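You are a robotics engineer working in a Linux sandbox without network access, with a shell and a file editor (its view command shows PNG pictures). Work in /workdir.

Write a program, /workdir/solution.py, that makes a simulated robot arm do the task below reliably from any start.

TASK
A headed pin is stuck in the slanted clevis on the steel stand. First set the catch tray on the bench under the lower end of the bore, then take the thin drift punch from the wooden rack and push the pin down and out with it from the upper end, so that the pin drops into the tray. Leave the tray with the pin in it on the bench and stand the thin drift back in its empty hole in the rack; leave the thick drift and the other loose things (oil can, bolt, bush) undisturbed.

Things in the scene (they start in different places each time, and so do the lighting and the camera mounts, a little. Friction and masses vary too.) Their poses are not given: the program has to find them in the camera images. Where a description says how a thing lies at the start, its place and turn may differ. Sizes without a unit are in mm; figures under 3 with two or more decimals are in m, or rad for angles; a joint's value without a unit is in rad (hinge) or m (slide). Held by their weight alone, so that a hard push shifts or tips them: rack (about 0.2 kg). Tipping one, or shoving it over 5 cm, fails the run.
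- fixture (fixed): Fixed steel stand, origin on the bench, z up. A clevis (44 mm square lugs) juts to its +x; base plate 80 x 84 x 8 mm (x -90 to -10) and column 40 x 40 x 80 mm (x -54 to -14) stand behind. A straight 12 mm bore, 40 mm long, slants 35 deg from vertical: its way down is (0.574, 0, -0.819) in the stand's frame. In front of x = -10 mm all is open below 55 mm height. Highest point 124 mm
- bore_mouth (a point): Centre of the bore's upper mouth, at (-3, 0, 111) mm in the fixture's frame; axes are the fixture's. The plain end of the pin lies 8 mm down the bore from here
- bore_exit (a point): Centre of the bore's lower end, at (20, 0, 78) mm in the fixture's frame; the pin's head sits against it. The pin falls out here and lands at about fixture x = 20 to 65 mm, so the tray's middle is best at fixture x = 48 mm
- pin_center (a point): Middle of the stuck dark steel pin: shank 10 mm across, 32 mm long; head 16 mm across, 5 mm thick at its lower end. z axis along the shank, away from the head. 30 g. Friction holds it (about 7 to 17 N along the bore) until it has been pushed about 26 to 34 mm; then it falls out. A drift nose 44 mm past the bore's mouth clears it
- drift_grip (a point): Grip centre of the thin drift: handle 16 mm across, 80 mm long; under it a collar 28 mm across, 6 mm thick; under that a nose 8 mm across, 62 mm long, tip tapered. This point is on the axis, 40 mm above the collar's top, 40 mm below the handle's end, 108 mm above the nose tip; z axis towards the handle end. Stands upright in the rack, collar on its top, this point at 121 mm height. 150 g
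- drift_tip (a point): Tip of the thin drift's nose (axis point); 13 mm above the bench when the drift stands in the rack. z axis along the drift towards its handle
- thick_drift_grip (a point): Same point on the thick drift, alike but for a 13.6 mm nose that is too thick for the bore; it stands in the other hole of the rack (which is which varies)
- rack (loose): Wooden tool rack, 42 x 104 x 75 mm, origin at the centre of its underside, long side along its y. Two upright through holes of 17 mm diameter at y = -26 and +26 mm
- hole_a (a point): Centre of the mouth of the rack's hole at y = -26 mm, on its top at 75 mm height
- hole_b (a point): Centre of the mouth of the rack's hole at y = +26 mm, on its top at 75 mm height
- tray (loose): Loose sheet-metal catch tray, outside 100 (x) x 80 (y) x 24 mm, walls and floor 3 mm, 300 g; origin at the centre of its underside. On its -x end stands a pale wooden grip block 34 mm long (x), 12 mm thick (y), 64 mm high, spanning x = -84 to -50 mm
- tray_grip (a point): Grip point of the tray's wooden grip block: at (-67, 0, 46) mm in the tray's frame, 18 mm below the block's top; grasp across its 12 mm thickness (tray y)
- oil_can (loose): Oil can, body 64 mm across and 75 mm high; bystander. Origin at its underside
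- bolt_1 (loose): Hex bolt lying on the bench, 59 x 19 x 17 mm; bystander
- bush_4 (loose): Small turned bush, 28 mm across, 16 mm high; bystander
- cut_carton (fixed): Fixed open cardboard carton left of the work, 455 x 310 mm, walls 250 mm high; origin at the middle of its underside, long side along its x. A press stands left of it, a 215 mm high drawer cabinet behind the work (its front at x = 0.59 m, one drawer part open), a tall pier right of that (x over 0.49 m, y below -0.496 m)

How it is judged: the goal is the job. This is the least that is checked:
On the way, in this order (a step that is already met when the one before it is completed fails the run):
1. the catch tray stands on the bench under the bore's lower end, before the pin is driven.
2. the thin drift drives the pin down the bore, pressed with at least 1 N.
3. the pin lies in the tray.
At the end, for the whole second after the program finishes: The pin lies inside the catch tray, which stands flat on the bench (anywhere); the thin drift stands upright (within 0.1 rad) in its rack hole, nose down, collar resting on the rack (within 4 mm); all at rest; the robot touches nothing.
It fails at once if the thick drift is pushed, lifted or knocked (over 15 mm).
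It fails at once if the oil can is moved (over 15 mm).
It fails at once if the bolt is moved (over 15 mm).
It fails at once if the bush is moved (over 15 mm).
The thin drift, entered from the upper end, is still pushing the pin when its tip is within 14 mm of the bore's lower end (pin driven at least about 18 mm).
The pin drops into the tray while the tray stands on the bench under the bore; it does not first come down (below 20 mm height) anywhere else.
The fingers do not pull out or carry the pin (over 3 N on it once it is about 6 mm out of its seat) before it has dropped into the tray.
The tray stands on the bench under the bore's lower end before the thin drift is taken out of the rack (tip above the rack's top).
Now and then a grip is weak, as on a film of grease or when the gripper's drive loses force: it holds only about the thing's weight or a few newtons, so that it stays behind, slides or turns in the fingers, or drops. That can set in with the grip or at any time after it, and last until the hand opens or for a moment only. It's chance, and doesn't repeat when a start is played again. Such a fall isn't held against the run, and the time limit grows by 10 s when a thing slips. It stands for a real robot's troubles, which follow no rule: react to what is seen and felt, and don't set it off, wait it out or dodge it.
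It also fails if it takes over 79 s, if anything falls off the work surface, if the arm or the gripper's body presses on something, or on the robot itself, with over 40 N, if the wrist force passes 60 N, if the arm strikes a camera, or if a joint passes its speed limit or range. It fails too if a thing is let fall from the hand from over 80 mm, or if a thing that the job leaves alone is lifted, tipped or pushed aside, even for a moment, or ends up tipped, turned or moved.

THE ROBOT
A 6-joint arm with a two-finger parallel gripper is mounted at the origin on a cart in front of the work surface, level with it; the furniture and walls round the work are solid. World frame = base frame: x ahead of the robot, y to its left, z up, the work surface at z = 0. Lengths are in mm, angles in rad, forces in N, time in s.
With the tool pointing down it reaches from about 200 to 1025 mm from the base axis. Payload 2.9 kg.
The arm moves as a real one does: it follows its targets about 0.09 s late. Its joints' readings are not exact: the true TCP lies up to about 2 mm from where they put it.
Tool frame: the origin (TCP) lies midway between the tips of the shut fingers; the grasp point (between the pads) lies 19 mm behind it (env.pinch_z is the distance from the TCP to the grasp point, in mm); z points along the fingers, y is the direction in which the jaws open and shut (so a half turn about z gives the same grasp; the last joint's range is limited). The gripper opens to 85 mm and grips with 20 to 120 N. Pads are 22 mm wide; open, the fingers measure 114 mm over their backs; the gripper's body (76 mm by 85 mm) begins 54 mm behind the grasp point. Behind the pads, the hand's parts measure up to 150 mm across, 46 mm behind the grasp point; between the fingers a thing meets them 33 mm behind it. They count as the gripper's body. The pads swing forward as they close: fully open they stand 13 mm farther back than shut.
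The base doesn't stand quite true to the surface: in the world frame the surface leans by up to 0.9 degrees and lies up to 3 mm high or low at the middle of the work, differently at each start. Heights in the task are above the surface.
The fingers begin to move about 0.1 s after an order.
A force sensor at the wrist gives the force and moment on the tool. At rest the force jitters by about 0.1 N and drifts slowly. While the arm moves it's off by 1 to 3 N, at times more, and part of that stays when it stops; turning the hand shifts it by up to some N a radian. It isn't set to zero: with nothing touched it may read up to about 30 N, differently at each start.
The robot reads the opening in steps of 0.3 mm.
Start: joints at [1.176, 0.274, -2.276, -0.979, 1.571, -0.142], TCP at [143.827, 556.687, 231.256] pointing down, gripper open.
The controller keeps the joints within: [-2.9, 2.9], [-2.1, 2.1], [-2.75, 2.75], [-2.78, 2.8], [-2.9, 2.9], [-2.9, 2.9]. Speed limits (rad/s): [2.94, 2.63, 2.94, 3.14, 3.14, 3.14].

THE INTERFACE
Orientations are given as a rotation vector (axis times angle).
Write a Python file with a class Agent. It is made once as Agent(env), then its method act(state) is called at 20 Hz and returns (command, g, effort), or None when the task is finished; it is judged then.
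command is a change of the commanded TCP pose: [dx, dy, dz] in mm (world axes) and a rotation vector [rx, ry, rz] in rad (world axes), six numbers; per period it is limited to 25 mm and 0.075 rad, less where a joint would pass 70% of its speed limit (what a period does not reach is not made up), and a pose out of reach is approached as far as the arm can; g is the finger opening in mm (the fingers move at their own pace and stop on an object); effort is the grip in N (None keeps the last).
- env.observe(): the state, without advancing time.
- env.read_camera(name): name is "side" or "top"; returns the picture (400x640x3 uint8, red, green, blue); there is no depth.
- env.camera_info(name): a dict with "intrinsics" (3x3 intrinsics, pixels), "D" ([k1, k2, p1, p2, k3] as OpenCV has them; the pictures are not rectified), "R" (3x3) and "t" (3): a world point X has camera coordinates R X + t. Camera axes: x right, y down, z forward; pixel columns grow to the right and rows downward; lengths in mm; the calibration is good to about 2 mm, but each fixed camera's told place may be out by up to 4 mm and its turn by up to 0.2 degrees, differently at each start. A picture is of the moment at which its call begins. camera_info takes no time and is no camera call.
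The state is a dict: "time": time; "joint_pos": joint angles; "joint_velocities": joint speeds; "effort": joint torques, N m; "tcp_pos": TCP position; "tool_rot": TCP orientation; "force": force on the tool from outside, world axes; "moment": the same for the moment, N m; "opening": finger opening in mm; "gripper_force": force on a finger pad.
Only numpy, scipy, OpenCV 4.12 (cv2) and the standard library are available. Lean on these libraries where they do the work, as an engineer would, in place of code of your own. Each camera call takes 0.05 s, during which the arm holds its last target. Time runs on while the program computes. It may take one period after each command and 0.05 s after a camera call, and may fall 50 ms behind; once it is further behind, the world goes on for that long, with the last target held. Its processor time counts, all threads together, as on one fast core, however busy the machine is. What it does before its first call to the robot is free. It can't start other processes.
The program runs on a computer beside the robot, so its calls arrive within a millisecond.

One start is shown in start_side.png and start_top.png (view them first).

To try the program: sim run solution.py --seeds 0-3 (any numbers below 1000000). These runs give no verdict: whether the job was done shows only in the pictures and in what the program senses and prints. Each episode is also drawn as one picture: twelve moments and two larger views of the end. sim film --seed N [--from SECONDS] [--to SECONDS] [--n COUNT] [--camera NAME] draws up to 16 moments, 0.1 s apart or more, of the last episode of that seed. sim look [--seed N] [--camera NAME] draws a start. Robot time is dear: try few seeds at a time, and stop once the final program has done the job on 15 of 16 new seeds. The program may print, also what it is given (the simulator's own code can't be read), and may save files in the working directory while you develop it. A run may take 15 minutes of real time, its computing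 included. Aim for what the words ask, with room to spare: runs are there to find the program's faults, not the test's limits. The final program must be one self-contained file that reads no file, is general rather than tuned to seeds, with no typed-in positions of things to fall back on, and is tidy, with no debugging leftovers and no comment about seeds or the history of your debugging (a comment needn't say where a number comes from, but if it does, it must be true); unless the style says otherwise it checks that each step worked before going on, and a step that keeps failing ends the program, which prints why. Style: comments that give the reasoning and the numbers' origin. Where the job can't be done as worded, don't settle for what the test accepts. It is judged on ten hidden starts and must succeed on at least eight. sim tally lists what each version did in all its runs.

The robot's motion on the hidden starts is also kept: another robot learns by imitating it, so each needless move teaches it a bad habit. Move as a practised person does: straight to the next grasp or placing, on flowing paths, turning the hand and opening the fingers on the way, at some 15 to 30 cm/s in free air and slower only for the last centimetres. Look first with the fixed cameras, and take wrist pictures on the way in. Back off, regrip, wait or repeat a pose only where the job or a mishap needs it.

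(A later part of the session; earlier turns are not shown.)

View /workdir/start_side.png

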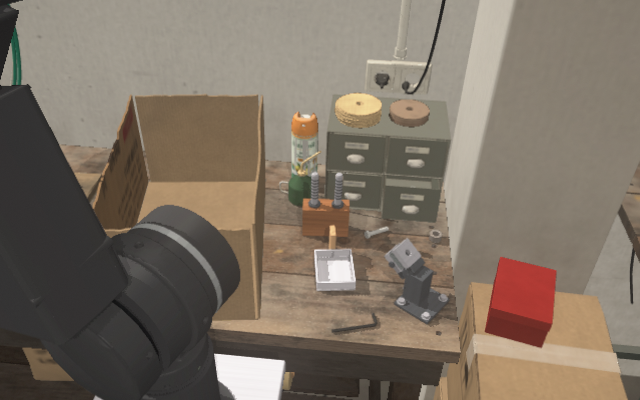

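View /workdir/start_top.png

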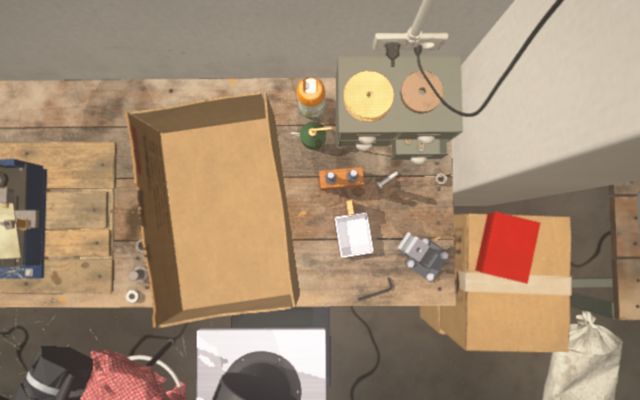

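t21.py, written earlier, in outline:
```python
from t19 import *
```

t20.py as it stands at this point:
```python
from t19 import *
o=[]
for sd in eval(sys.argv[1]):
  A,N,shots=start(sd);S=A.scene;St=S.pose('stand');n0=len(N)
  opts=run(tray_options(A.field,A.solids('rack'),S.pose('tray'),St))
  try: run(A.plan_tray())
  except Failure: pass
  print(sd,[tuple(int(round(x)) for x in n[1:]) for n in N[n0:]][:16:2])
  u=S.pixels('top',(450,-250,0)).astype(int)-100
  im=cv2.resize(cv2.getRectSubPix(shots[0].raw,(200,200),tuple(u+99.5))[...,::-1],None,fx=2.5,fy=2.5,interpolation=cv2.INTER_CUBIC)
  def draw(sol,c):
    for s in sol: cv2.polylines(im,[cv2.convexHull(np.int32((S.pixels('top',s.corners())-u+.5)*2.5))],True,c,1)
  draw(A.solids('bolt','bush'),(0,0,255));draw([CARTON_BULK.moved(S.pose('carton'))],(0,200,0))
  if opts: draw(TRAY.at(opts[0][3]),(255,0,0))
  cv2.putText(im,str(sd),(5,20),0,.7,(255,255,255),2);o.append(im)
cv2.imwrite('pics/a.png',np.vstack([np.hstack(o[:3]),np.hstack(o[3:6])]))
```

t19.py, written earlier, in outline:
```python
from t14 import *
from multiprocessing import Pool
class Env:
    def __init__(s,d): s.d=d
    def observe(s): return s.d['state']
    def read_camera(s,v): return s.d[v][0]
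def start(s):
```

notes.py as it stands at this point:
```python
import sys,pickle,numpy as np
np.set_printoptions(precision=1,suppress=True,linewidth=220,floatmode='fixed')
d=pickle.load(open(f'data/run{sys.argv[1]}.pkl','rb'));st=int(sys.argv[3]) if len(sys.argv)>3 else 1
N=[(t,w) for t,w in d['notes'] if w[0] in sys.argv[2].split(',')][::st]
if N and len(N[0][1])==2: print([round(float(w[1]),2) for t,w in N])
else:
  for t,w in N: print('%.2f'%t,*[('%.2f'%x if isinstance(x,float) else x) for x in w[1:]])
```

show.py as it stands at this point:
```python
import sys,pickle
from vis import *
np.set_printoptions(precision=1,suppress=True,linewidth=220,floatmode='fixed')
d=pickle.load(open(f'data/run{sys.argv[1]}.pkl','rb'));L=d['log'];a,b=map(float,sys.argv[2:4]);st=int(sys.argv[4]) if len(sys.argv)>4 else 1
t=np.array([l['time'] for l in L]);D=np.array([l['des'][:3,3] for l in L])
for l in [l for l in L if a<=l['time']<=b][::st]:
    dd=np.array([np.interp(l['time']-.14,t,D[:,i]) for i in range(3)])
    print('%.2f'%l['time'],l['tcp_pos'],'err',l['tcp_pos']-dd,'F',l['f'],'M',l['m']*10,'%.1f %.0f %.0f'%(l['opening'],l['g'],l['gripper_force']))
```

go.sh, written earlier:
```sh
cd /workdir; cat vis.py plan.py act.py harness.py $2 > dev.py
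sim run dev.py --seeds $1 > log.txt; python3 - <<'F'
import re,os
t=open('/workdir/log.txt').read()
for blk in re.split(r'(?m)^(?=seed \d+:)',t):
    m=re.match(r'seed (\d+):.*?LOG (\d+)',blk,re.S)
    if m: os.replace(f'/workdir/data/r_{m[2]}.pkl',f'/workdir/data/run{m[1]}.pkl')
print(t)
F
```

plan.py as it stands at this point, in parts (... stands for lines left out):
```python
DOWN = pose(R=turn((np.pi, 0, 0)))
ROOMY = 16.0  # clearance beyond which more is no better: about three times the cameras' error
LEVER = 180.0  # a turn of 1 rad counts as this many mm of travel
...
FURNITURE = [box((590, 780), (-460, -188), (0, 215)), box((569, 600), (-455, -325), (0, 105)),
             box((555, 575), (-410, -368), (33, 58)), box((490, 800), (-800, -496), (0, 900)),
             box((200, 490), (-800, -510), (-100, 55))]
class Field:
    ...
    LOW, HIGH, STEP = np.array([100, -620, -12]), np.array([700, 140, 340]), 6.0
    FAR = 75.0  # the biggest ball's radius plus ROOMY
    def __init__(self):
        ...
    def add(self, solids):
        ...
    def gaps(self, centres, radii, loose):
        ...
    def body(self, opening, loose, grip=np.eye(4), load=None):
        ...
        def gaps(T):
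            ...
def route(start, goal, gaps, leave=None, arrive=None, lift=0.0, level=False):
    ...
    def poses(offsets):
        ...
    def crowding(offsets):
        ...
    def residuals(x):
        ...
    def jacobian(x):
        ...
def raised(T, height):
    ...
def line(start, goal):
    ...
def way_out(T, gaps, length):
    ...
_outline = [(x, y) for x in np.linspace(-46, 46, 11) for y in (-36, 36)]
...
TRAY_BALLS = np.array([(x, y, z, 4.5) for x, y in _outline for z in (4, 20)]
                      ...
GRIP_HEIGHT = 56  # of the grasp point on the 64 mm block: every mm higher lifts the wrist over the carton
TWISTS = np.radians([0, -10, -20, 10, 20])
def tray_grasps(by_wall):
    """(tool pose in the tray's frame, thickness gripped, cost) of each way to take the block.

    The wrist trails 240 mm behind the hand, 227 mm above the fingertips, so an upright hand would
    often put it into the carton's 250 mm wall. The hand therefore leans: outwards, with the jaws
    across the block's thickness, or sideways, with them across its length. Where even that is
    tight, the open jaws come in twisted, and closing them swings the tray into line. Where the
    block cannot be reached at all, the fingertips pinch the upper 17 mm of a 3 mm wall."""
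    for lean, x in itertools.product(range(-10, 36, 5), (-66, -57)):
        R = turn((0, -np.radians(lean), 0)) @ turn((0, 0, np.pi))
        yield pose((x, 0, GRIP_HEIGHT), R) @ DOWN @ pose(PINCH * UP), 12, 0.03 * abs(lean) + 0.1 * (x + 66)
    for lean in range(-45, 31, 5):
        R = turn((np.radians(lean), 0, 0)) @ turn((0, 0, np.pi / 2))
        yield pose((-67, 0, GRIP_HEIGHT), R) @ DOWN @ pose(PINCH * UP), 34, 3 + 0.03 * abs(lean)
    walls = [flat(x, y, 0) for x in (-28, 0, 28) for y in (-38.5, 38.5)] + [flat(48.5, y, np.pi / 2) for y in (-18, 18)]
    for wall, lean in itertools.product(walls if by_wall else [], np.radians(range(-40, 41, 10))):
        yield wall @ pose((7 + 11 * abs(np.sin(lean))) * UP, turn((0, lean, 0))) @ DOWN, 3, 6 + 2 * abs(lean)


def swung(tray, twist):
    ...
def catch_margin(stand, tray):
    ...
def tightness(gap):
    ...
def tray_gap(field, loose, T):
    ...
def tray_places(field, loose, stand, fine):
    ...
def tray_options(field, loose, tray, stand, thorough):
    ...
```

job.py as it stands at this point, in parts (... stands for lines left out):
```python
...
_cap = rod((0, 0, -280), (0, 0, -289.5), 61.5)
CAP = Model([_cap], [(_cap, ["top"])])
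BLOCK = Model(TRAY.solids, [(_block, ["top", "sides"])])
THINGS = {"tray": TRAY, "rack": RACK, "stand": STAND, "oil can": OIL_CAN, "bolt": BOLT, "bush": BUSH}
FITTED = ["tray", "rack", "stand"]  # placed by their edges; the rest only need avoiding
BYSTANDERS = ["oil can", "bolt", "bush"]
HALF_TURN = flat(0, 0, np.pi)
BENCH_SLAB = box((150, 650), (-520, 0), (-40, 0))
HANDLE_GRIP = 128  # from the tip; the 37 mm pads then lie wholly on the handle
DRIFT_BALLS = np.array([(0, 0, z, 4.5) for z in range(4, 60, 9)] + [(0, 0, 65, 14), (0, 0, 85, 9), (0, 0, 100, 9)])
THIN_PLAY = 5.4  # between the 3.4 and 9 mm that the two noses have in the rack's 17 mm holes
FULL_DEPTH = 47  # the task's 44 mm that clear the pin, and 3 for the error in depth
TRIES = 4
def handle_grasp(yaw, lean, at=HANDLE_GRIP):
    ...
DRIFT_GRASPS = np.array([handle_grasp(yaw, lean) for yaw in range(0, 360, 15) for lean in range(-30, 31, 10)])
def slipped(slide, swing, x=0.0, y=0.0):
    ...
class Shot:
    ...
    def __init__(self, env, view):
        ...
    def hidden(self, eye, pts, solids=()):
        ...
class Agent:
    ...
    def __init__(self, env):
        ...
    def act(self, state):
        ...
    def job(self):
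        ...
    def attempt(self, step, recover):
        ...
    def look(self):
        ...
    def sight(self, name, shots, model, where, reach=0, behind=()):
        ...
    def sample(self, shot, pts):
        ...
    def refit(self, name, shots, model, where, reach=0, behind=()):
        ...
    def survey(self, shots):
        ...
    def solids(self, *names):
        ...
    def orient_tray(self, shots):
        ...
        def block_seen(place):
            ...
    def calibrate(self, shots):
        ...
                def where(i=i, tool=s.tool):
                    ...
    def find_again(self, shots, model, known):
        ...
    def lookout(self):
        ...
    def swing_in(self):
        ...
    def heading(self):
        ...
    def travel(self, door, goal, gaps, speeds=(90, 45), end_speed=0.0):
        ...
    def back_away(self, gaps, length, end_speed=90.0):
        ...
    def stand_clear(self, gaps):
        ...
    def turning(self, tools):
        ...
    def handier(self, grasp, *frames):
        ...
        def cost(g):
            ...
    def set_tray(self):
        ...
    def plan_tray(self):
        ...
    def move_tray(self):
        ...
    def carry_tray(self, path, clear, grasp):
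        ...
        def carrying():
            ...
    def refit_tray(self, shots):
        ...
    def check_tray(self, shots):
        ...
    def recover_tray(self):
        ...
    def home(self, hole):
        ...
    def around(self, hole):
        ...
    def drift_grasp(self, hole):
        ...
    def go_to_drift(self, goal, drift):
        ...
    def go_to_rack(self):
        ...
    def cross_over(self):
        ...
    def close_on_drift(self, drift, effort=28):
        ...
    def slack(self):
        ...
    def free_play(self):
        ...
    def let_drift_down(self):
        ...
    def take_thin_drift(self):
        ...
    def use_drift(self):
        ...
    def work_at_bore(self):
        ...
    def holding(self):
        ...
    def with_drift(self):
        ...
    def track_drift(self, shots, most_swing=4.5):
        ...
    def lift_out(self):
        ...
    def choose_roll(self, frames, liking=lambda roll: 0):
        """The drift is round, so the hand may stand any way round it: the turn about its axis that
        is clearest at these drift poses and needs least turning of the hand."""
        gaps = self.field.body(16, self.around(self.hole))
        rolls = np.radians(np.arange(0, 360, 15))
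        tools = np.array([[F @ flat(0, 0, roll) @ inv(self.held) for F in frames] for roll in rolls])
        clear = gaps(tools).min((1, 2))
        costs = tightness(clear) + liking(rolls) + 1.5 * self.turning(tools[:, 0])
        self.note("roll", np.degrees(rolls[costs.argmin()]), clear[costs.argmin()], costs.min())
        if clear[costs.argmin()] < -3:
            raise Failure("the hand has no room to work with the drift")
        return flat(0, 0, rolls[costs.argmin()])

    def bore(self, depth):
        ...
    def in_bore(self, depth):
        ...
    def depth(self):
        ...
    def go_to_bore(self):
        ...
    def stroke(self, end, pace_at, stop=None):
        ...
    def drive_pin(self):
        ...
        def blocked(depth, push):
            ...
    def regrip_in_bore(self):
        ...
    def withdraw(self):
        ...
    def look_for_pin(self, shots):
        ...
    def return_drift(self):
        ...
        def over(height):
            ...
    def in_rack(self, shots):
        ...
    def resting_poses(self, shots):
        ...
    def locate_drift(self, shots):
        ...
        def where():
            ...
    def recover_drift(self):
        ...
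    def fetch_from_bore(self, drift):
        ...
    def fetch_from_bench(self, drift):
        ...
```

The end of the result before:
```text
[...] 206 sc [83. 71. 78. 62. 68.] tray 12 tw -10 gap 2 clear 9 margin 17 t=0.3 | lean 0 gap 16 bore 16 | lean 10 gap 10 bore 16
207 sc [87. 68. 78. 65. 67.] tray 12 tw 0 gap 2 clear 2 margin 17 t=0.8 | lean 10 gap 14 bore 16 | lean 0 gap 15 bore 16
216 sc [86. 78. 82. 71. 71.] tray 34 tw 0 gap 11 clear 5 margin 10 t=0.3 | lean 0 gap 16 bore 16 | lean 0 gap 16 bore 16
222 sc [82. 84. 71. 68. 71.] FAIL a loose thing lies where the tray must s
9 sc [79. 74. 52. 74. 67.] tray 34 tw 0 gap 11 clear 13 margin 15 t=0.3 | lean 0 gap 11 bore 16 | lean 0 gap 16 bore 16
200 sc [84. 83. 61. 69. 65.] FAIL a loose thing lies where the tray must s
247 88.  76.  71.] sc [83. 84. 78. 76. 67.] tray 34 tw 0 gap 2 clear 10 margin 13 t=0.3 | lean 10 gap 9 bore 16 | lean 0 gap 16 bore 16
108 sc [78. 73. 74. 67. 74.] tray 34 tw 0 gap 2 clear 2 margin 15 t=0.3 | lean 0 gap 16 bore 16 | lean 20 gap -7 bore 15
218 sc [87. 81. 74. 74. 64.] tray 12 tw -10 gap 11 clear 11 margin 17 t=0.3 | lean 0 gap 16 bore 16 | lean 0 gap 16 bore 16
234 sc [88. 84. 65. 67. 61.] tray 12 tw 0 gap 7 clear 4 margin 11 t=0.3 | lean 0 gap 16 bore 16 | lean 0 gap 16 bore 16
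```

```bash
cd /workdir; cat > t22.py <<'E'
import sys;a=sys.argv[:];sys.argv=['','[]']
from t21 import *
for sd in eval(a[1]):
  A,N,shots=start(sd);S=A.scene
  A.arm.steer(raised(A.home(0)@handle_grasp(90,0),0))
  G=[(y,l) for y in range(0,180,15) for l in range(-45,46,5)];T=A.home(1)@np.array([handle_grasp(*g) for g in G])
  g=A.field.body(28,A.around(1))(T).min(1)
  print(sd,S.value['rack'],S.value['bolt'],[(G[i],round(g[i]),why(A,T[i],28)[:2]) for i in np.argsort(-g)[:3]])
E
python3 t22.py "[108,27,245,33,217]"; python3 t20.py "[9,234,222,218,236,36]" >/dev/null 2>&1 || (sed -i 's/,St))$/,St,False))/' t20.py; python3 t20.py "[9,234,222,218,221,36]" | cut -c1-60)
```

View /workdir/pics/a.png

```text
108 [559. -97.   0.] [ 548. -311.    1.] [((75, -15), -6, ['carton:hand-7 -6', 'rack:hand-32 6']), ((75, -20), -7, ['carton:hand-7 -7', 'rack:hand-7 6']), ((90, -15), -7, ['carton:hand-7 -7', 'rack:hand-32 6'])]
27 [ 571. -103.   -0.] [ 482. -390.    1.] [((105, -15), 4, ['carton:hand-7 4', 'rack:hand-32 6']), ((90, -15), 3, ['carton:hand-7 3', 'rack:hand-32 6']), ((105, -20), 3, ['carton:hand-7 3', 'rack:hand-7 6'])]
245 [ 525. -112.    0.] [ 541. -296.    1.] [((90, -15), 5, ['carton:hand-7 5', 'rack:hand-32 6']), ((90, -20), 4, ['carton:hand-7 4', 'rack:hand-7 6']), ((90, -25), 3, ['carton:hand-7 3', 'rack:hand-7 6'])]
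33 [ 501. -112.    0.] [ 569. -257.    2.] [((75, -15), 6, ['rack:hand-32 6']), ((75, -20), 5, ['carton:hand-7 5', 'rack:hand-7 6']), ((75, -25), 4, ['carton:hand-7 4', 'rack:hand-7 6'])]
217 [ 531. -104.    0.] [ 545. -249.    2.] [((75, -15), 6, ['rack:hand-32 6']), ((75, -20), 5, ['carton:hand-7 5', 'rack:hand-7 6']), ((75, -25), 4, ['carton:hand-7 4', 'rack:hand-7 6'])]
9 [(34, 20, 0, 11, 13, 15)]
234 [(12, 15, 0, 3, 4, 11)]
222 []
218 [(12, 15, -10, 10, 11, 17)]
221 [(12, 10, 0, 10, 13, 17)]
36 [(12, 10, -10, 10, 12, 17)]
```

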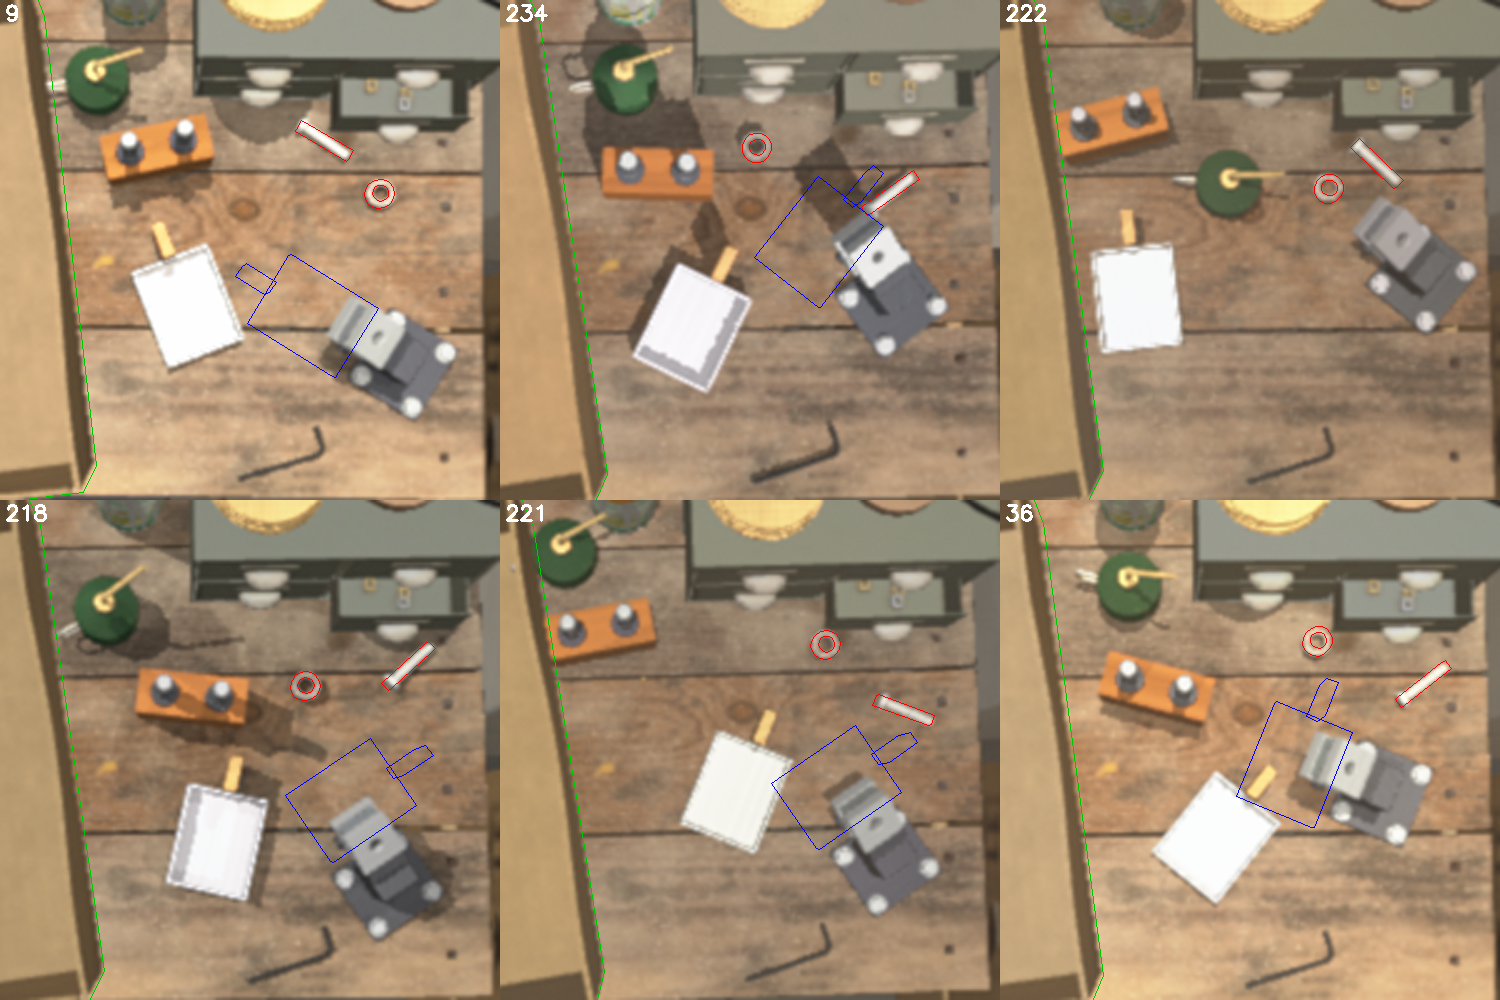

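```bash
cd /workdir; cat > t23.py <<'E'
from t19 import *
o=[]
for sd in eval(sys.argv[1]):
  A,N,shots=start(sd);S=A.scene;C=S.pose('carton');print(sd,S.value['carton']*(1,1,57.3),S.cameras['top'].eye,S.cameras['side'].eye,put(inv(C),put(S.pose('rack'),[(21,52,0),(-21,52,0)])).ravel(),put(inv(C),put(S.pose('tray'),[(50,40,0),(-50,40,0),(50,-40,0),(-50,-40,0)]))[:,1].max())
  for s in shots:
    X,Y=np.meshgrid(np.arange(260,-260,-.75),np.arange(-115,-195,-.75),indexing='ij');uv=S.pixels(s.view,put(C,np.dstack([X,Y,0*X+250]))).astype(np.float32)
    im=cv2.remap(s.raw,uv,None,cv2.INTER_CUBIC)[...,::-1].copy();im[::6,int((152-115)/.75)]=(0,0,255);im[[43,651],::3]=(0,0,255);im[:,-2:]=0;o.append(im)
cv2.imwrite('pics/a.png',np.hstack(o))
E
python3 t23.py "[108,27,245,223,227,224,13]"
```

View /workdir/pics/a.png

```text
108 [443.  77.   8.] [ 352. -170. 1409.] [-564. -275.  931.] [ 105. -133.   -0.   63. -140.   -0.] -153.65175465818936
27 [442.  80.   8.] [ 367. -167. 1440.] [-547. -288.  906.] [ 133. -150.   -0.   91. -144.   -0.] -226.43470752326718
245 [442.  77.   8.] [ 367. -146. 1423.] [-530. -284.  937.] [  76. -146.    0.   34. -147.    0.] -183.81987057156124
223 [442.  86.   8.] [ 348. -167. 1435.] [-548. -255.  929.] [   7. -307.    0.   44. -328.    0.] -160.3359356798295
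227 [438.  78.   8.] [ 379. -175. 1419.] [-538. -300.  932.] [   9. -325.    0.   49. -339.    0.] -164.94978383729946
224 [438.  82.   8.] [ 375. -162. 1412.] [-538. -262.  956.] [ -30. -292.   -0.    7. -312.   -0.] -242.4336468822289
13 [445.  82.   8.] [ 405. -170. 1410.] [-527. -289.  924.] [  32. -328.    0.   72. -340.    0.] -222.8442133008885
```

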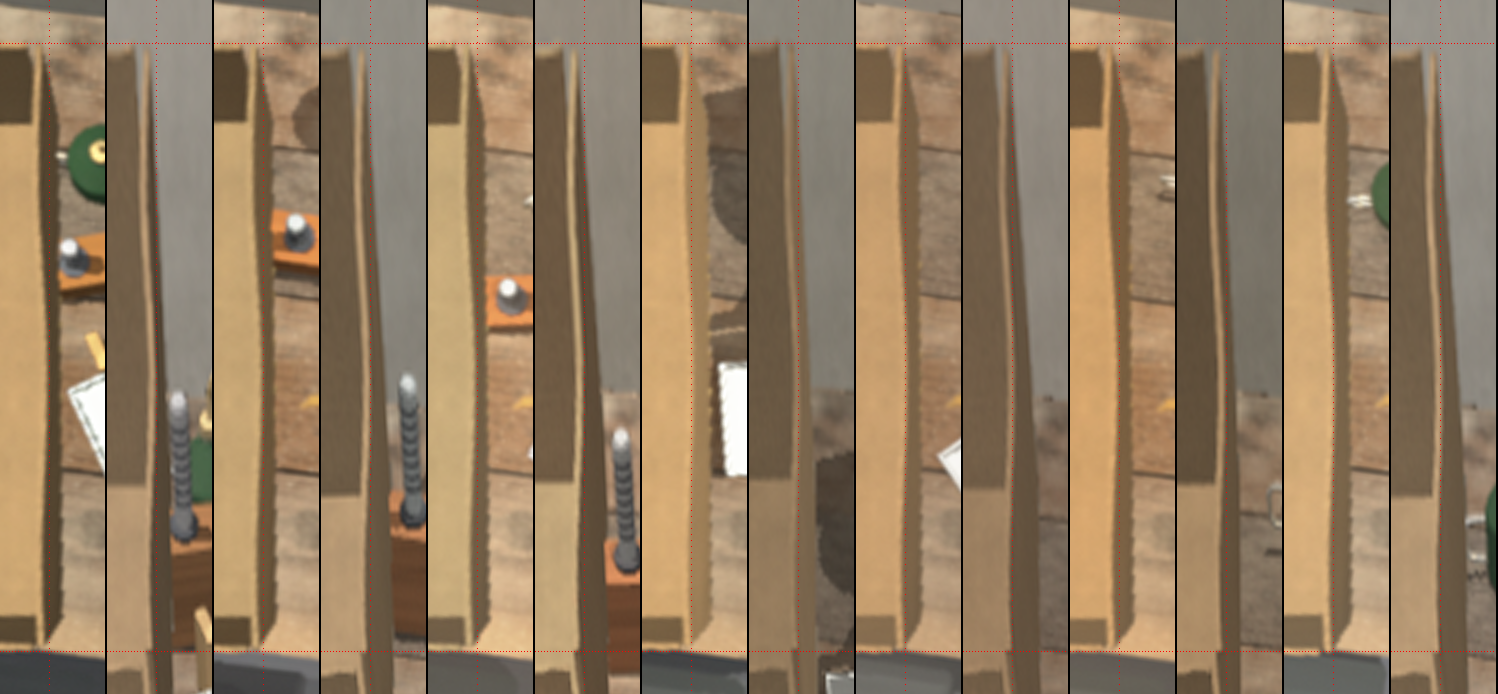

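```bash
cd /workdir; python3 - <<'E'
def sub(f,*pairs):
    s=open(f).read()
    for a,b in pairs:
        assert a in s,a
        s=s.replace(a,b)
    open(f,'w').write(s)
sub('plan.py',('for x in (-28, 0, 28)','for x in (-22, 0, 22)'),('for y in (-18, 18)]\n    for wall','for y in (-12, 12)]\n    hand = hand_balls(17)\n    for wall'),
('''        yield wall @ pose((7 + 11 * abs(np.sin(lean))) * UP, turn((0, lean, 0))) @ DOWN, 3, 6 + 2 * abs(lean)
''','''        grasp = wall @ pose((7 + 11 * abs(np.sin(lean))) * UP, turn((0, lean, 0))) @ DOWN
        if (_block.distance(put(grasp, hand[:, :3])) - hand[:, 3]).min() > 5:
            yield grasp, 3, 6 + 2 * abs(lean)
'''))
sub('job.py',('if clear[costs.argmin()] < -3:','if clear[costs.argmin()] < -10:  # more than the balls\' and the carton\'s margins'))
E
python3 t19.py "[223,227,228,251,224,13]" | cut -d' ' -f1,8-;  bash go.sh 223,224,13,228,108 | grep -v -E "shift|pin |track"; python3 notes.py 223 borne;python3 notes.py 224 borne;python3 notes.py 13 borne
```

```text
223 sc [83. 81. 80. 66. 64.] tray 3 tw 0 gap 13 clear 8 margin 12 t=1.3 | lean 0 gap 16 bore 16 | lean 0 gap 16 bore 16
227 sc [87. 84. 84. 72. 69.] FAIL the hand has no room to take the tray un
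228 sc [83. 84. 78. 67. 75.] tray 12 tw 0 gap 13 clear 5 margin 17 t=5.3 | lean 0 gap 16 bore 16 | lean 10 gap 16 bore 16
251 sc [86. 85. 75. 69. 69.] FAIL the hand has no room to take the tray un
224 sc [84. 79. 75. 67. 72.] tray 3 tw 0 gap 9 clear 8 margin 13 t=2.1 | lean 0 gap 16 bore 16 | lean 0 gap 16 bore 16
13 91.  69.  71.] sc [85. 76. 78. 76. 70.] tray 3 tw 0 gap 10 clear 10 margin 14 t=3.1 | lean 0 gap 14 bore 15 | lean 10 gap 14 bore 16
seed 223: ran (28.75 s, 0.05 s of it while the program computed)
{'wrist_N': 15.21, 'joint_speed': 0.49}
3.30 option 3 40.00 0.00 9.32 8.13 12.09
11.65 tray check 0.86 10.44
14.30 play 1 5.53
21.05 pushed 48.27
27.35 in rack 24 0.028826851
end 27.4
seed 224: ran (38.0 s)
{'wrist_N': 15.05, 'joint_speed': 0.36}
2.10 option 12 10.00 -20.00 -2.03 1.75 17.00
2.20 option 12 10.00 -20.00 -2.03 1.75 17.00
2.35 option 12 10.00 -20.00 -2.03 1.75 13.82
2.50 option 12 10.00 -20.00 -2.03 1.75 13.82
3.85 option 3 20.00 0.00 9.26 -9.92 12.54
4.20 option 3 20.00 0.00 9.26 8.30 12.54
13.05 tray check 0.89 11.57
15.15 play 0 2.66
17.95 play 1 5.12
20.60 play 0 3.17
23.50 play 1 5.55
30.35 pushed 49.05
36.60 in rack 24 0.045497105
end 36.6
seed 13: ran (47.9 s, 0.05 s of it while the program computed)
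{'wrist_N': 16.29, 'joint_speed': 0.41}
2.15 option 12 15.00 -20.00 -0.63 11.05 17.00
2.25 option 12 15.00 -20.00 -0.63 11.05 17.00
2.35 option 12 15.00 -20.00 -0.63 10.71 14.30
2.45 option 12 15.00 -20.00 -0.63 10.71 14.30
2.60 option 34 15.00 0.00 -2.09 -1.98 15.00
2.75 option 34 15.00 0.00 -2.09 -1.98 15.00
2.90 option 34 15.00 0.00 -2.09 -1.98 12.36
3.00 option 34 15.00 0.00 -2.09 -1.98 12.36
4.20 option 3 30.00 0.00 9.53 9.60 14.29
Trying again at 8.5 s: the tray slipped in the fingers
12.50 tray again 0.95 [ 424.41 -205.99    3.73]
12.85 option 12 15.00 -20.00 -0.68 10.63 17.00
12.95 option 12 15.00 -20.00 -0.68 10.63 17.00
13.05 option 12 15.00 -20.00 -0.68 10.56 14.30
13.15 option 12 15.00 -20.00 -0.68 10.56 14.30
13.30 option 12 20.00 -10.00 -2.49 3.05 17.00
13.40 option 12 20.00 -10.00 -2.49 3.05 17.00
13.50 option 12 20.00 -10.00 -2.49 3.05 14.30
13.60 option 12 20.00 -10.00 -2.49 3.05 14.30
15.00 option 3 30.00 0.00 8.92 8.99 14.29
Trying again at 19.9 s: the tray slipped in the fingers
23.90 tray again 0.94 [ 411.68 -240.69    3.97]
24.40 option 34 15.00 0.00 11.31 13.88 15.00
30.95 tray check 0.89 15.08
33.35 play 0 5.63
40.05 pushed 48.93
46.50 in rack 24 0.009510687
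end 46.5
seed 228: ran (31.7 s)
{'wrist_N': 13.99, 'joint_speed': 0.36}
2.25 option 12 20.00 0.00 8.60 -0.46 17.00
2.50 option 12 20.00 0.00 8.60 0.76 17.00
2.85 option 12 25.00 0.00 8.68 -2.40 17.00
3.05 option 12 25.00 0.00 8.68 -3.31 17.00
3.30 option 12 30.00 0.00 6.82 -1.61 12.02
3.55 option 12 30.00 0.00 6.82 0.52 12.02
3.95 option 12 30.00 0.00 7.76 -0.03 17.00
4.20 option 12 30.00 0.00 7.76 -0.03 17.00
5.80 option 12 20.00 0.00 9.50 0.12 17.00
6.15 option 12 20.00 0.00 9.50 -1.41 17.00
6.40 option 12 20.00 0.00 9.50 -2.73 17.00
6.55 option 12 20.00 0.00 9.50 3.03 17.00
14.75 tray check 0.84 17.97
17.05 play 0 5.46
23.85 pushed 48.61
30.30 in rack 24 0.02156435
end 30.3
seed 108: ran (27.15 s)
{'wrist_N': 19.96, 'joint_speed': 0.34}
2.25 option 34 25.00 0.00 2.48 2.39 15.00
9.85 tray check 0.91 16.12
12.45 play 0 5.76
19.25 pushed 47.52
25.75 in rack 24 0.011001491
end 25.8
5 run
[0.86, 0.8, 0.74, 0.72, 0.72, 0.79, 0.84, 0.86, 0.82, 0.81, 0.82, 0.86, 0.85, 0.85, 0.83, 0.85, 0.87, 0.87, 0.94, 0.97, 0.99, 0.94, 0.89, 0.87, 0.86, 0.86, 0.86, 0.85, 0.84, 0.85, 0.82, 0.82, 0.82, 0.8, 0.79, 0.78, 0.79, 0.81, 0.83, 0.86]
[1.31, 1.24, 1.2, 1.24, 1.31, 1.32, 1.3, 1.32, 1.28, 1.29, 1.27, 1.33, 1.35, 1.38, 1.36, 1.33, 1.34, 1.34, 1.31, 1.28, 1.32, 1.25, 1.26, 1.21, 1.25, 1.24, 1.2, 1.21, 1.21, 1.19, 1.24, 1.21, 1.21, 1.17, 1.17, 1.17, 1.19, 1.24, 1.29, 1.29, 1.26, 1.27, 1.33, 1.36, 1.53, 1.61]
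[0.43, 1.05, 0.9, 0.84, 0.93, 1.04, 1.1, 1.16, 1.15, 1.15, 1.1, 0.99, 0.63, 0.3, 1.12, 1.08, 1.02, 0.99, 0.96, 0.95, 0.96, 0.99, 0.89, 0.83, 0.74, 0.86, 0.95, 1.03]
```

```bash
cd /workdir; python3 show.py 13 7.9 8.7 1 | cut -c1-24,46-;echo; python3 show.py 13 19.4 20.1 1| cut -c1-24,46-; python3 notes.py 224 feel | awk '$1>16 && $1<18.1 && $2==-1'
```

```text
7.90 [ 464.0 -225.9   13.1] F [-1.4  0.5 -0.5] M [1.5 3.4 1.6] 3.8 0 1
7.95 [ 464.1 -225.8   13.2] F [0.1 0.3 0.1] M [ 1.1  0.2 -0.4] 1.8 0 41
8.00 [ 464.2 -225.7   13.2] F [ 0.7 -1.2  0.4] M [-0.8 -1.1 -1.7] 1.8 0 41
8.05 [ 464.2 -225.7   13.2] F [ 1.3 -1.9  1.2] M [-1.5 -2.6 -2.4] 1.8 0 41
8.10 [ 464.2 -225.7   13.1] F [ 0.0 -3.3  5.5] M [-1.6 -4.1 -2.9] 1.8 0 41
8.15 [ 464.2 -225.7   13.1] F [ 0.9 -3.2  3.7] M [-2.9 -4.0 -3.4] 1.8 0 41
8.20 [ 464.1 -225.6   13.0] F [ 0.6 -0.7  0.2] M [ 0.0 -0.9 -1.1] 2.7 0 16
8.25 [ 464.1 -225.6   13.6] F [ 0.7 -0.5 -0.1] M [ 0.0 -1.1 -1.1] 2.7 0 15
8.30 [ 464.0 -225.5   13.8] F [ 1.2 -0.8 -0.4] M [-1.7 -1.6 -1.9] 2.7 0 14
8.35 [ 463.8 -225.2   13.0] F [ 0.5 -0.4 -2.0] M [-1.7 -0.2 -1.1] 2.7 0 13
8.40 [ 463.5 -225.0   16.8] F [ 0.5 -0.4 -1.7] M [-1.8 -0.2 -1.2] 2.7 0 12
8.45 [ 463.4 -224.9   19.3] F [ 1.0 -0.4 -0.9] M [-1.9 -0.5 -1.2] 2.7 0 10
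8.50 [ 463.4 -224.8   22.9] F [-0.3  0.2 -0.6] M [-0.5 -0.0 -0.4] 2.7 26 7
8.55 [ 463.7 -225.1   25 F [-1.1  2.1 -1.3] M [2.1 2.3 1.6] 2.4 26 8
8.60 [ 464.4 -225.3   26 F [ 0.1 -2.1  0.7] M [-3.2 -0.8 -1.6] 0.9 26 12
8.65 [ 464.4 -224.6   26 F [ 0.4 -0.2  0.7] M [ 0.0 -0.2 -0.2] 6.8 26 0
8.70 [ 464.1 -223.6   24 F [ 0.2 -0.2  0.2] M [ 0.2 -0.2 -0.0] 14.2 26 0

19.40 [ 465.0 -226.9   2] F [ 0.7  0.4 -2.3] M [-2.7  0.8 -0.3] 1.8 0 40
19.45 [ 464.4 -228.0   2] F [ 0.2  0.2 -2.5] M [-2.4  1.2 -0.1] 1.8 0 40
19.50 [ 463.3 -229.2   2] F [ 0.5 -0.0 -3.0] M [-2.3  1.7 -0.0] 1.8 0 40
19.55 [ 462.3 -230.9   2] F [-0.1  0.3 -3.0] M [-2.6  1.7  0.0] 1.8 0 39
19.60 [ 461.4 -233.0   3] F [ 1.1 -0.0 -3.0] M [-2.7  1.6 -0.1] 1.8 0 39
19.65 [ 460.6 -235.2   3] F [ 0.9 -0.7 -2.5] M [-2.8  1.5 -0.3] 1.8 0 39
19.70 [ 460.2 -237.2   3] F [ 1.4 -0.8 -2.8] M [-2.9  1.4 -0.3] 1.8 0 38
19.75 [ 459.9 -238.9   3] F [ 1.5 -0.1 -2.3] M [-2.7  1.3 -0.4] 1.8 0 37
19.80 [ 459.8 -240.4   3] F [ 2.1 -0.7 -1.9] M [-2.0  1.0 -0.4] 1.8 0 34
19.85 [ 459.6 -241.7   3] F [ 2.2  0.3 -0.3] M [ 0.0  0.8 -0.4] 1.8 0 20
19.90 [ 459.4 -243.0   3] F [ 2.9 -0.6  0.0] M [-0.2  0.4 -0.7] 0.0 26 0
19.95 [ 459.9 -244.5   3] F [ 3.0  0.4 -2.6] M [-1.0  1.2 -0.5] 0.0 26 0
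20.00 [ 462.3 -246.5   4] F [ 4.7 -1.2  1.9] M [-0.4 -0.4 -1.2] 0.0 26 0
20.05 [ 461.8 -244.8   44.9] F [ 3.5 -0.0  2.7] M [ 0.2 -0.5 -1.0] 5.9 26 0
20.10 [ 459.1 -240.9   30.9] F [ 2.0 -0.2 -0.2] M [ 0.4  0.8 -0.5] 13.3 26 0
17.25 -1 2.04 -0.01 3.85 -2.32
17.30 -1 2.51 0.07 4.06 -1.40
17.35 -1 2.49 0.01 4.04 -1.85
17.40 -1 2.50 -0.02 4.05 -2.43
17.45 -1 2.58 0.02 4.22 -1.69
17.50 -1 2.17 0.01 3.98 -1.37
17.55 -1 1.24 0.00 3.22 -1.67
17.60 -1 0.22 -0.01 2.42 -2.08
17.65 -1 -0.51 0.01 2.15 -1.53
17.70 -1 -1.01 -0.02 2.07 -1.90
17.75 -1 -1.40 -0.00 2.02 -2.03
17.80 -1 -1.77 -0.01 1.97 -1.82
17.85 -1 -2.13 0.01 1.93 -1.76
17.90 -1 -2.53 0.10 1.87 -1.26
17.95 -1 -2.85 0.19 1.87 -0.50
```

```bash
cd /workdir; sed -i "s/^THIN_PLAY = 5.4 .*/THIN_PLAY = 4.6  # the noses have 3.4 and 9 mm of play in the rack's 17 mm holes; the feel finds less, never more/" job.py; python3 build.py; python3 t19.py "list(range(200,260))+list(range(40))" | grep -E "FAIL|NOBORE|t=[1-9]|gap -" | cut -d' ' -f1,12- ; sim run solution.py --seeds 300-307 | grep -v -E "printed:|drawn"
```

```text
unused {'_', 'act', '__init__'}
[] 1771
200 69. 65.] FAIL a loose thing lies where the tray must s
207 65. 67.] tray 12 tw 0 gap 2 clear 2 margin 17 t=1.3 | lean 10 gap 14 bore 16 | lean 0 gap 15 bore 16
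222 68. 71.] FAIL a loose thing lies where the tray must s
223 66. 64.] tray 3 tw 0 gap 13 clear 8 margin 12 t=1.6 | lean 0 gap 16 bore 16 | lean 0 gap 16 bore 16
224 67. 72.] tray 3 tw 0 gap 9 clear 8 margin 13 t=3.3 | lean 0 gap 16 bore 16 | lean 0 gap 16 bore 16
227 72. 69.] FAIL the hand has no room to take the tray un
228 67. 75.] tray 12 tw 0 gap 13 clear 5 margin 17 t=6.3 | lean 0 gap 16 bore 16 | lean 10 gap 16 bore 16
249 68. 72.] tray 34 tw 0 gap 10 clear 3 margin 12 t=1.3 | lean 0 gap 16 bore 16 | lean 10 gap 16 bore 16
251 69. 69.] FAIL the hand has no room to take the tray un
257 63. 65.] tray 12 tw 10 gap 3 clear 12 margin 17 t=2.7 | lean 0 gap 16 bore 16 | lean 0 gap 15 bore 16
0 72. 72.] FAIL a loose thing lies where the tray must s
1 70.] sc [86. 88. 80. 66. 70.] FAIL a loose thing lies where the tray must s
13 71.] sc [85. 76. 78. 76. 70.] tray 3 tw 0 gap 10 clear 10 margin 14 t=2.7 | lean 0 gap 14 bore 15 | lean 10 gap 14 bore 16
18 63. 71.] FAIL a loose thing lies where the tray must s
seed 300: ran (29.85 s)
  peaks (forces smoothed over 0.04 s; joint_speed as a share of its limit): {'wrist_N': 13.88, 'joint_speed': 0.45}
    Done: the pin lies in the tray and the thin drift stands in its hole.
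seed 301: ran (34.05 s)
  peaks (forces smoothed over 0.04 s; joint_speed as a share of its limit): {'wrist_N': 16.8, 'joint_speed': 0.38}
    Done: the pin lies in the tray and the thin drift stands in its hole.
seed 302: ran (31.1 s)
  peaks (forces smoothed over 0.04 s; joint_speed as a share of its limit): {'wrist_N': 17.86, 'joint_speed': 0.4}
    Done: the pin lies in the tray and the thin drift stands in its hole.
seed 303: ran (30.8 s)
  peaks (forces smoothed over 0.04 s; joint_speed as a share of its limit): {'wrist_N': 12.4, 'joint_speed': 0.49}
    Done: the pin lies in the tray and the thin drift stands in its hole.
seed 304: ran (27.65 s)
  peaks (forces smoothed over 0.04 s; joint_speed as a share of its limit): {'wrist_N': 10.49, 'joint_speed': 0.35}
    Trying again at 11.6 s: the drift slipped in the fingers
    Done: the pin lies in the tray and the thin drift stands in its hole.
seed 305: ran (27.25 s)
  peaks (forces smoothed over 0.04 s; joint_speed as a share of its limit): {'wrist_N': 13.6, 'joint_speed': 0.45}
    Done: the pin lies in the tray and the thin drift stands in its hole.
seed 306: ran (27.5 s)
  peaks (forces smoothed over 0.04 s; joint_speed as a share of its limit): {'wrist_N': 13.56, 'joint_speed': 0.37}
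    Done: the pin lies in the tray and the thin drift stands in its hole.
seed 307: ran (37.9 s)
  peaks (forces smoothed over 0.04 s; joint_speed as a share of its limit): {'wrist_N': 14.32, 'joint_speed': 0.35}
    Trying again at 6.5 s: the tray slipped in the fingers
    Done: the pin lies in the tray and the thin drift stands in its hole.
8 run
```

```bash
cd /workdir; sim run solution.py --seeds 308-315 | grep -v -E "printed:|drawn"; sim tally | tail -1; python3 - <<'E'
import cv2,glob,numpy as np,os
o=[]
for s in range(300,316):
    f=max(glob.glob(f'/workdir/pics/film_*_{s}.png'),key=os.path.getmtime);im=cv2.imread(f)
    a=im[675+160:675+320,280:440];b=im[675+170:675+350,850:1030]
    t=np.hstack([cv2.resize(a,(220,220),interpolation=cv2.INTER_CUBIC),cv2.resize(b,(220,220),interpolation=cv2.INTER_CUBIC)]);t=(255*(t/255)**.75).astype(np.uint8)
    cv2.putText(t,str(s),(3,15),0,.55,(255,255,255),2);o.append(t)
cv2.imwrite('/workdir/pics/a.png',np.vstack([np.hstack(o[i:i+4]) for i in range(0,16,4)]))
E
```

View /workdir/pics/a.png

```text
seed 308: ran (30.5 s)
  peaks (forces smoothed over 0.04 s; joint_speed as a share of its limit): {'wrist_N': 31.74, 'joint_speed': 0.39}
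    Done: the pin lies in the tray and the thin drift stands in its hole.
seed 309: ran (27.45 s)
  peaks (forces smoothed over 0.04 s; joint_speed as a share of its limit): {'wrist_N': 12.92, 'joint_speed': 0.34}
    Done: the pin lies in the tray and the thin drift stands in its hole.
seed 310: ran (26.4 s)
  peaks (forces smoothed over 0.04 s; joint_speed as a share of its limit): {'wrist_N': 14.1, 'joint_speed': 0.35}
    Done: the pin lies in the tray and the thin drift stands in its hole.
seed 311: ran (31.2 s)
  peaks (forces smoothed over 0.04 s; joint_speed as a share of its limit): {'wrist_N': 12.95, 'joint_speed': 0.49}
    Done: the pin lies in the tray and the thin drift stands in its hole.
seed 312: ran (31.25 s)
  peaks (forces smoothed over 0.04 s; joint_speed as a share of its limit): {'wrist_N': 14.53, 'joint_speed': 0.36}
    Done: the pin lies in the tray and the thin drift stands in its hole.
seed 313: ran (30.05 s)
  peaks (forces smoothed over 0.04 s; joint_speed as a share of its limit): {'wrist_N': 12.69, 'joint_speed': 0.39}
    Done: the pin lies in the tray and the thin drift stands in its hole.
seed 314: ran (4.3 s)
  peaks (forces smoothed over 0.04 s; joint_speed as a share of its limit): {'wrist_N': 1.45, 'joint_speed': 0.19}
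    Stopped: the hand has no room to take the tray under the bore
seed 315: ran (30.65 s)
  peaks (forces smoothed over 0.04 s; joint_speed as a share of its limit): {'wrist_N': 13.97, 'joint_speed': 0.34}
    Done: the pin lies in the tray and the thin drift stands in its hole.
8 run
version 34, solution.py as it stands: 16 runs, on seeds 300-315; peak wrist force 32 N, highest fall 34 mm, largest shift of a thing to be left alone 2 mm
```

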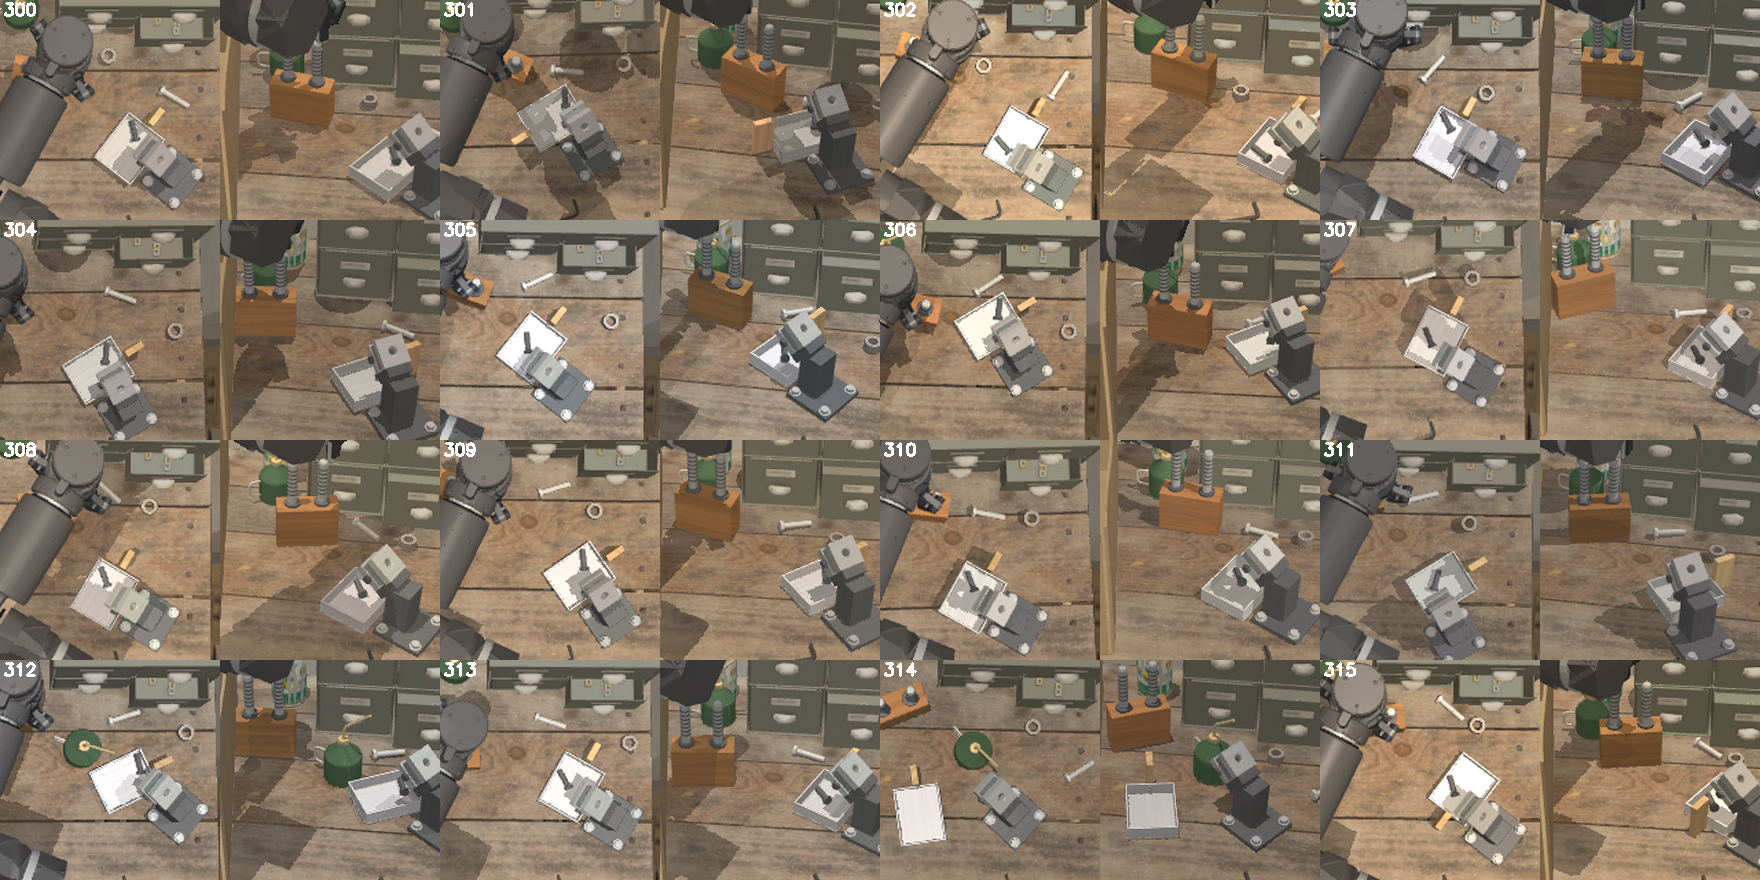

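```bash
cd /workdir; python3 - <<'E'
import cv2,glob,numpy as np,os
o=[]
for s in (301,304,306,312):
    f=max(glob.glob(f'/workdir/pics/film_*_{s}.png'),key=os.path.getmtime);im=cv2.imread(f)
    a=im[675+210:675+300,325:415];b=im[675+230:675+330,920:1020]
    t=np.vstack([cv2.resize(x,(380,380),interpolation=cv2.INTER_CUBIC) for x in (a,b)]);o.append((255*(t/255)**.7).astype(np.uint8))
cv2.imwrite('/workdir/pics/a.png',np.hstack(o))
E
grep -n -i -E "seed|debug|pickle|open\(|note\(|TODO" solution.py; grep -n -E "^(import|from)|print\(" solution.py
```

View /workdir/pics/a.png

```text
15:import functools
16:import itertools
17:import time
18:from collections import deque
20:import cv2
21:import numpy as np
22:from scipy.ndimage import map_coordinates
23:from scipy.optimize import least_squares
24:from scipy.spatial.transform import Rotation
25:from scipy.stats import binom
1005:            print("Stopped:", why)
1019:        print("Done: the pin lies in the tray and the thin drift stands in its hole.")
1031:                print(f"Trying again at {self.arm.state['time']:.1f} s:", why)
1492:            print("The drift is slipping in the fingers: taking a new grip.")
1577:                print("The drift did not go down the bore: trying a little to one side.")
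1591:            print("The drift slid back in the fingers: pushing on.")
1598:        print("Taking a new grip on the drift in the bore.")
1726:            print("The drift is found:", where)
```

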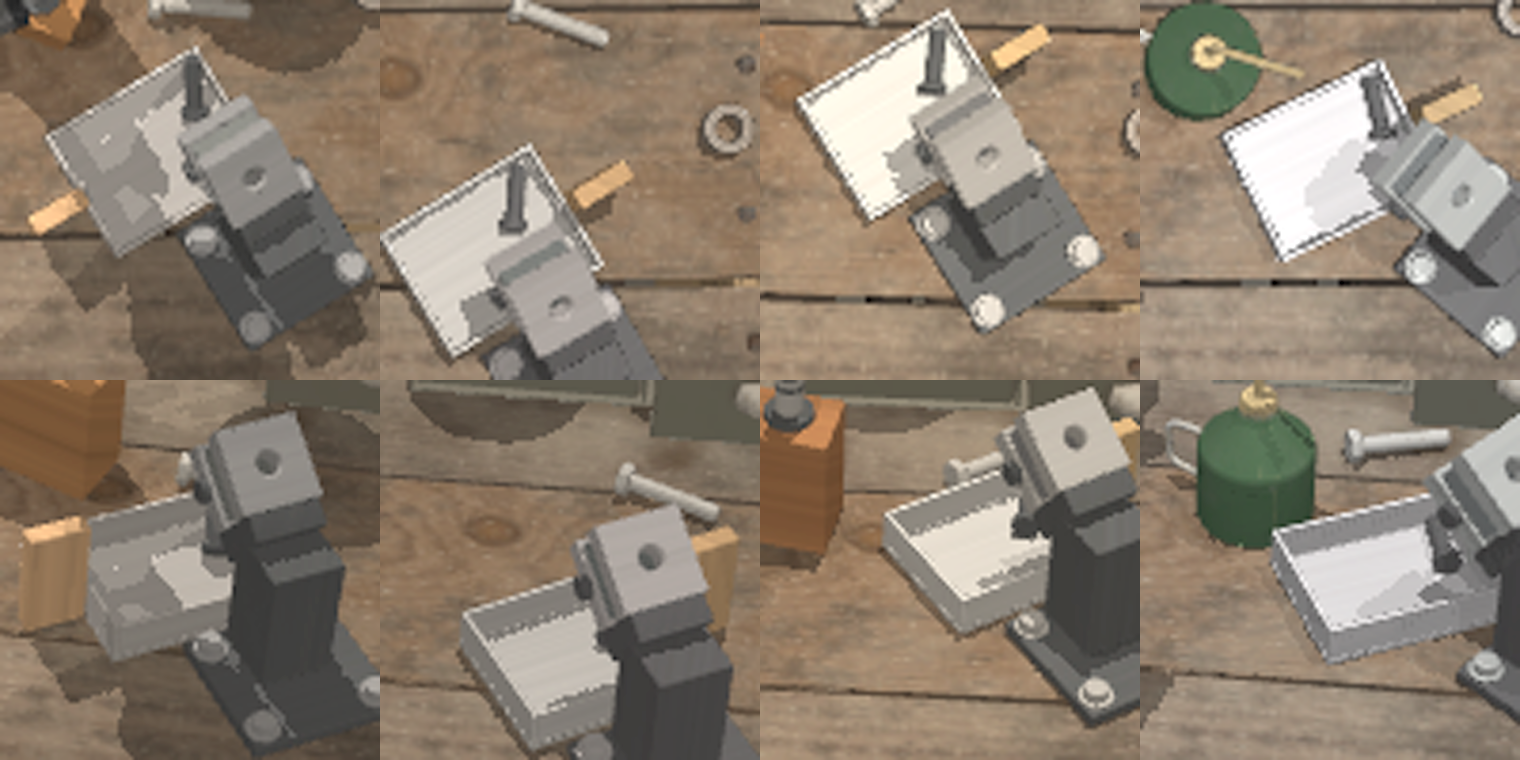

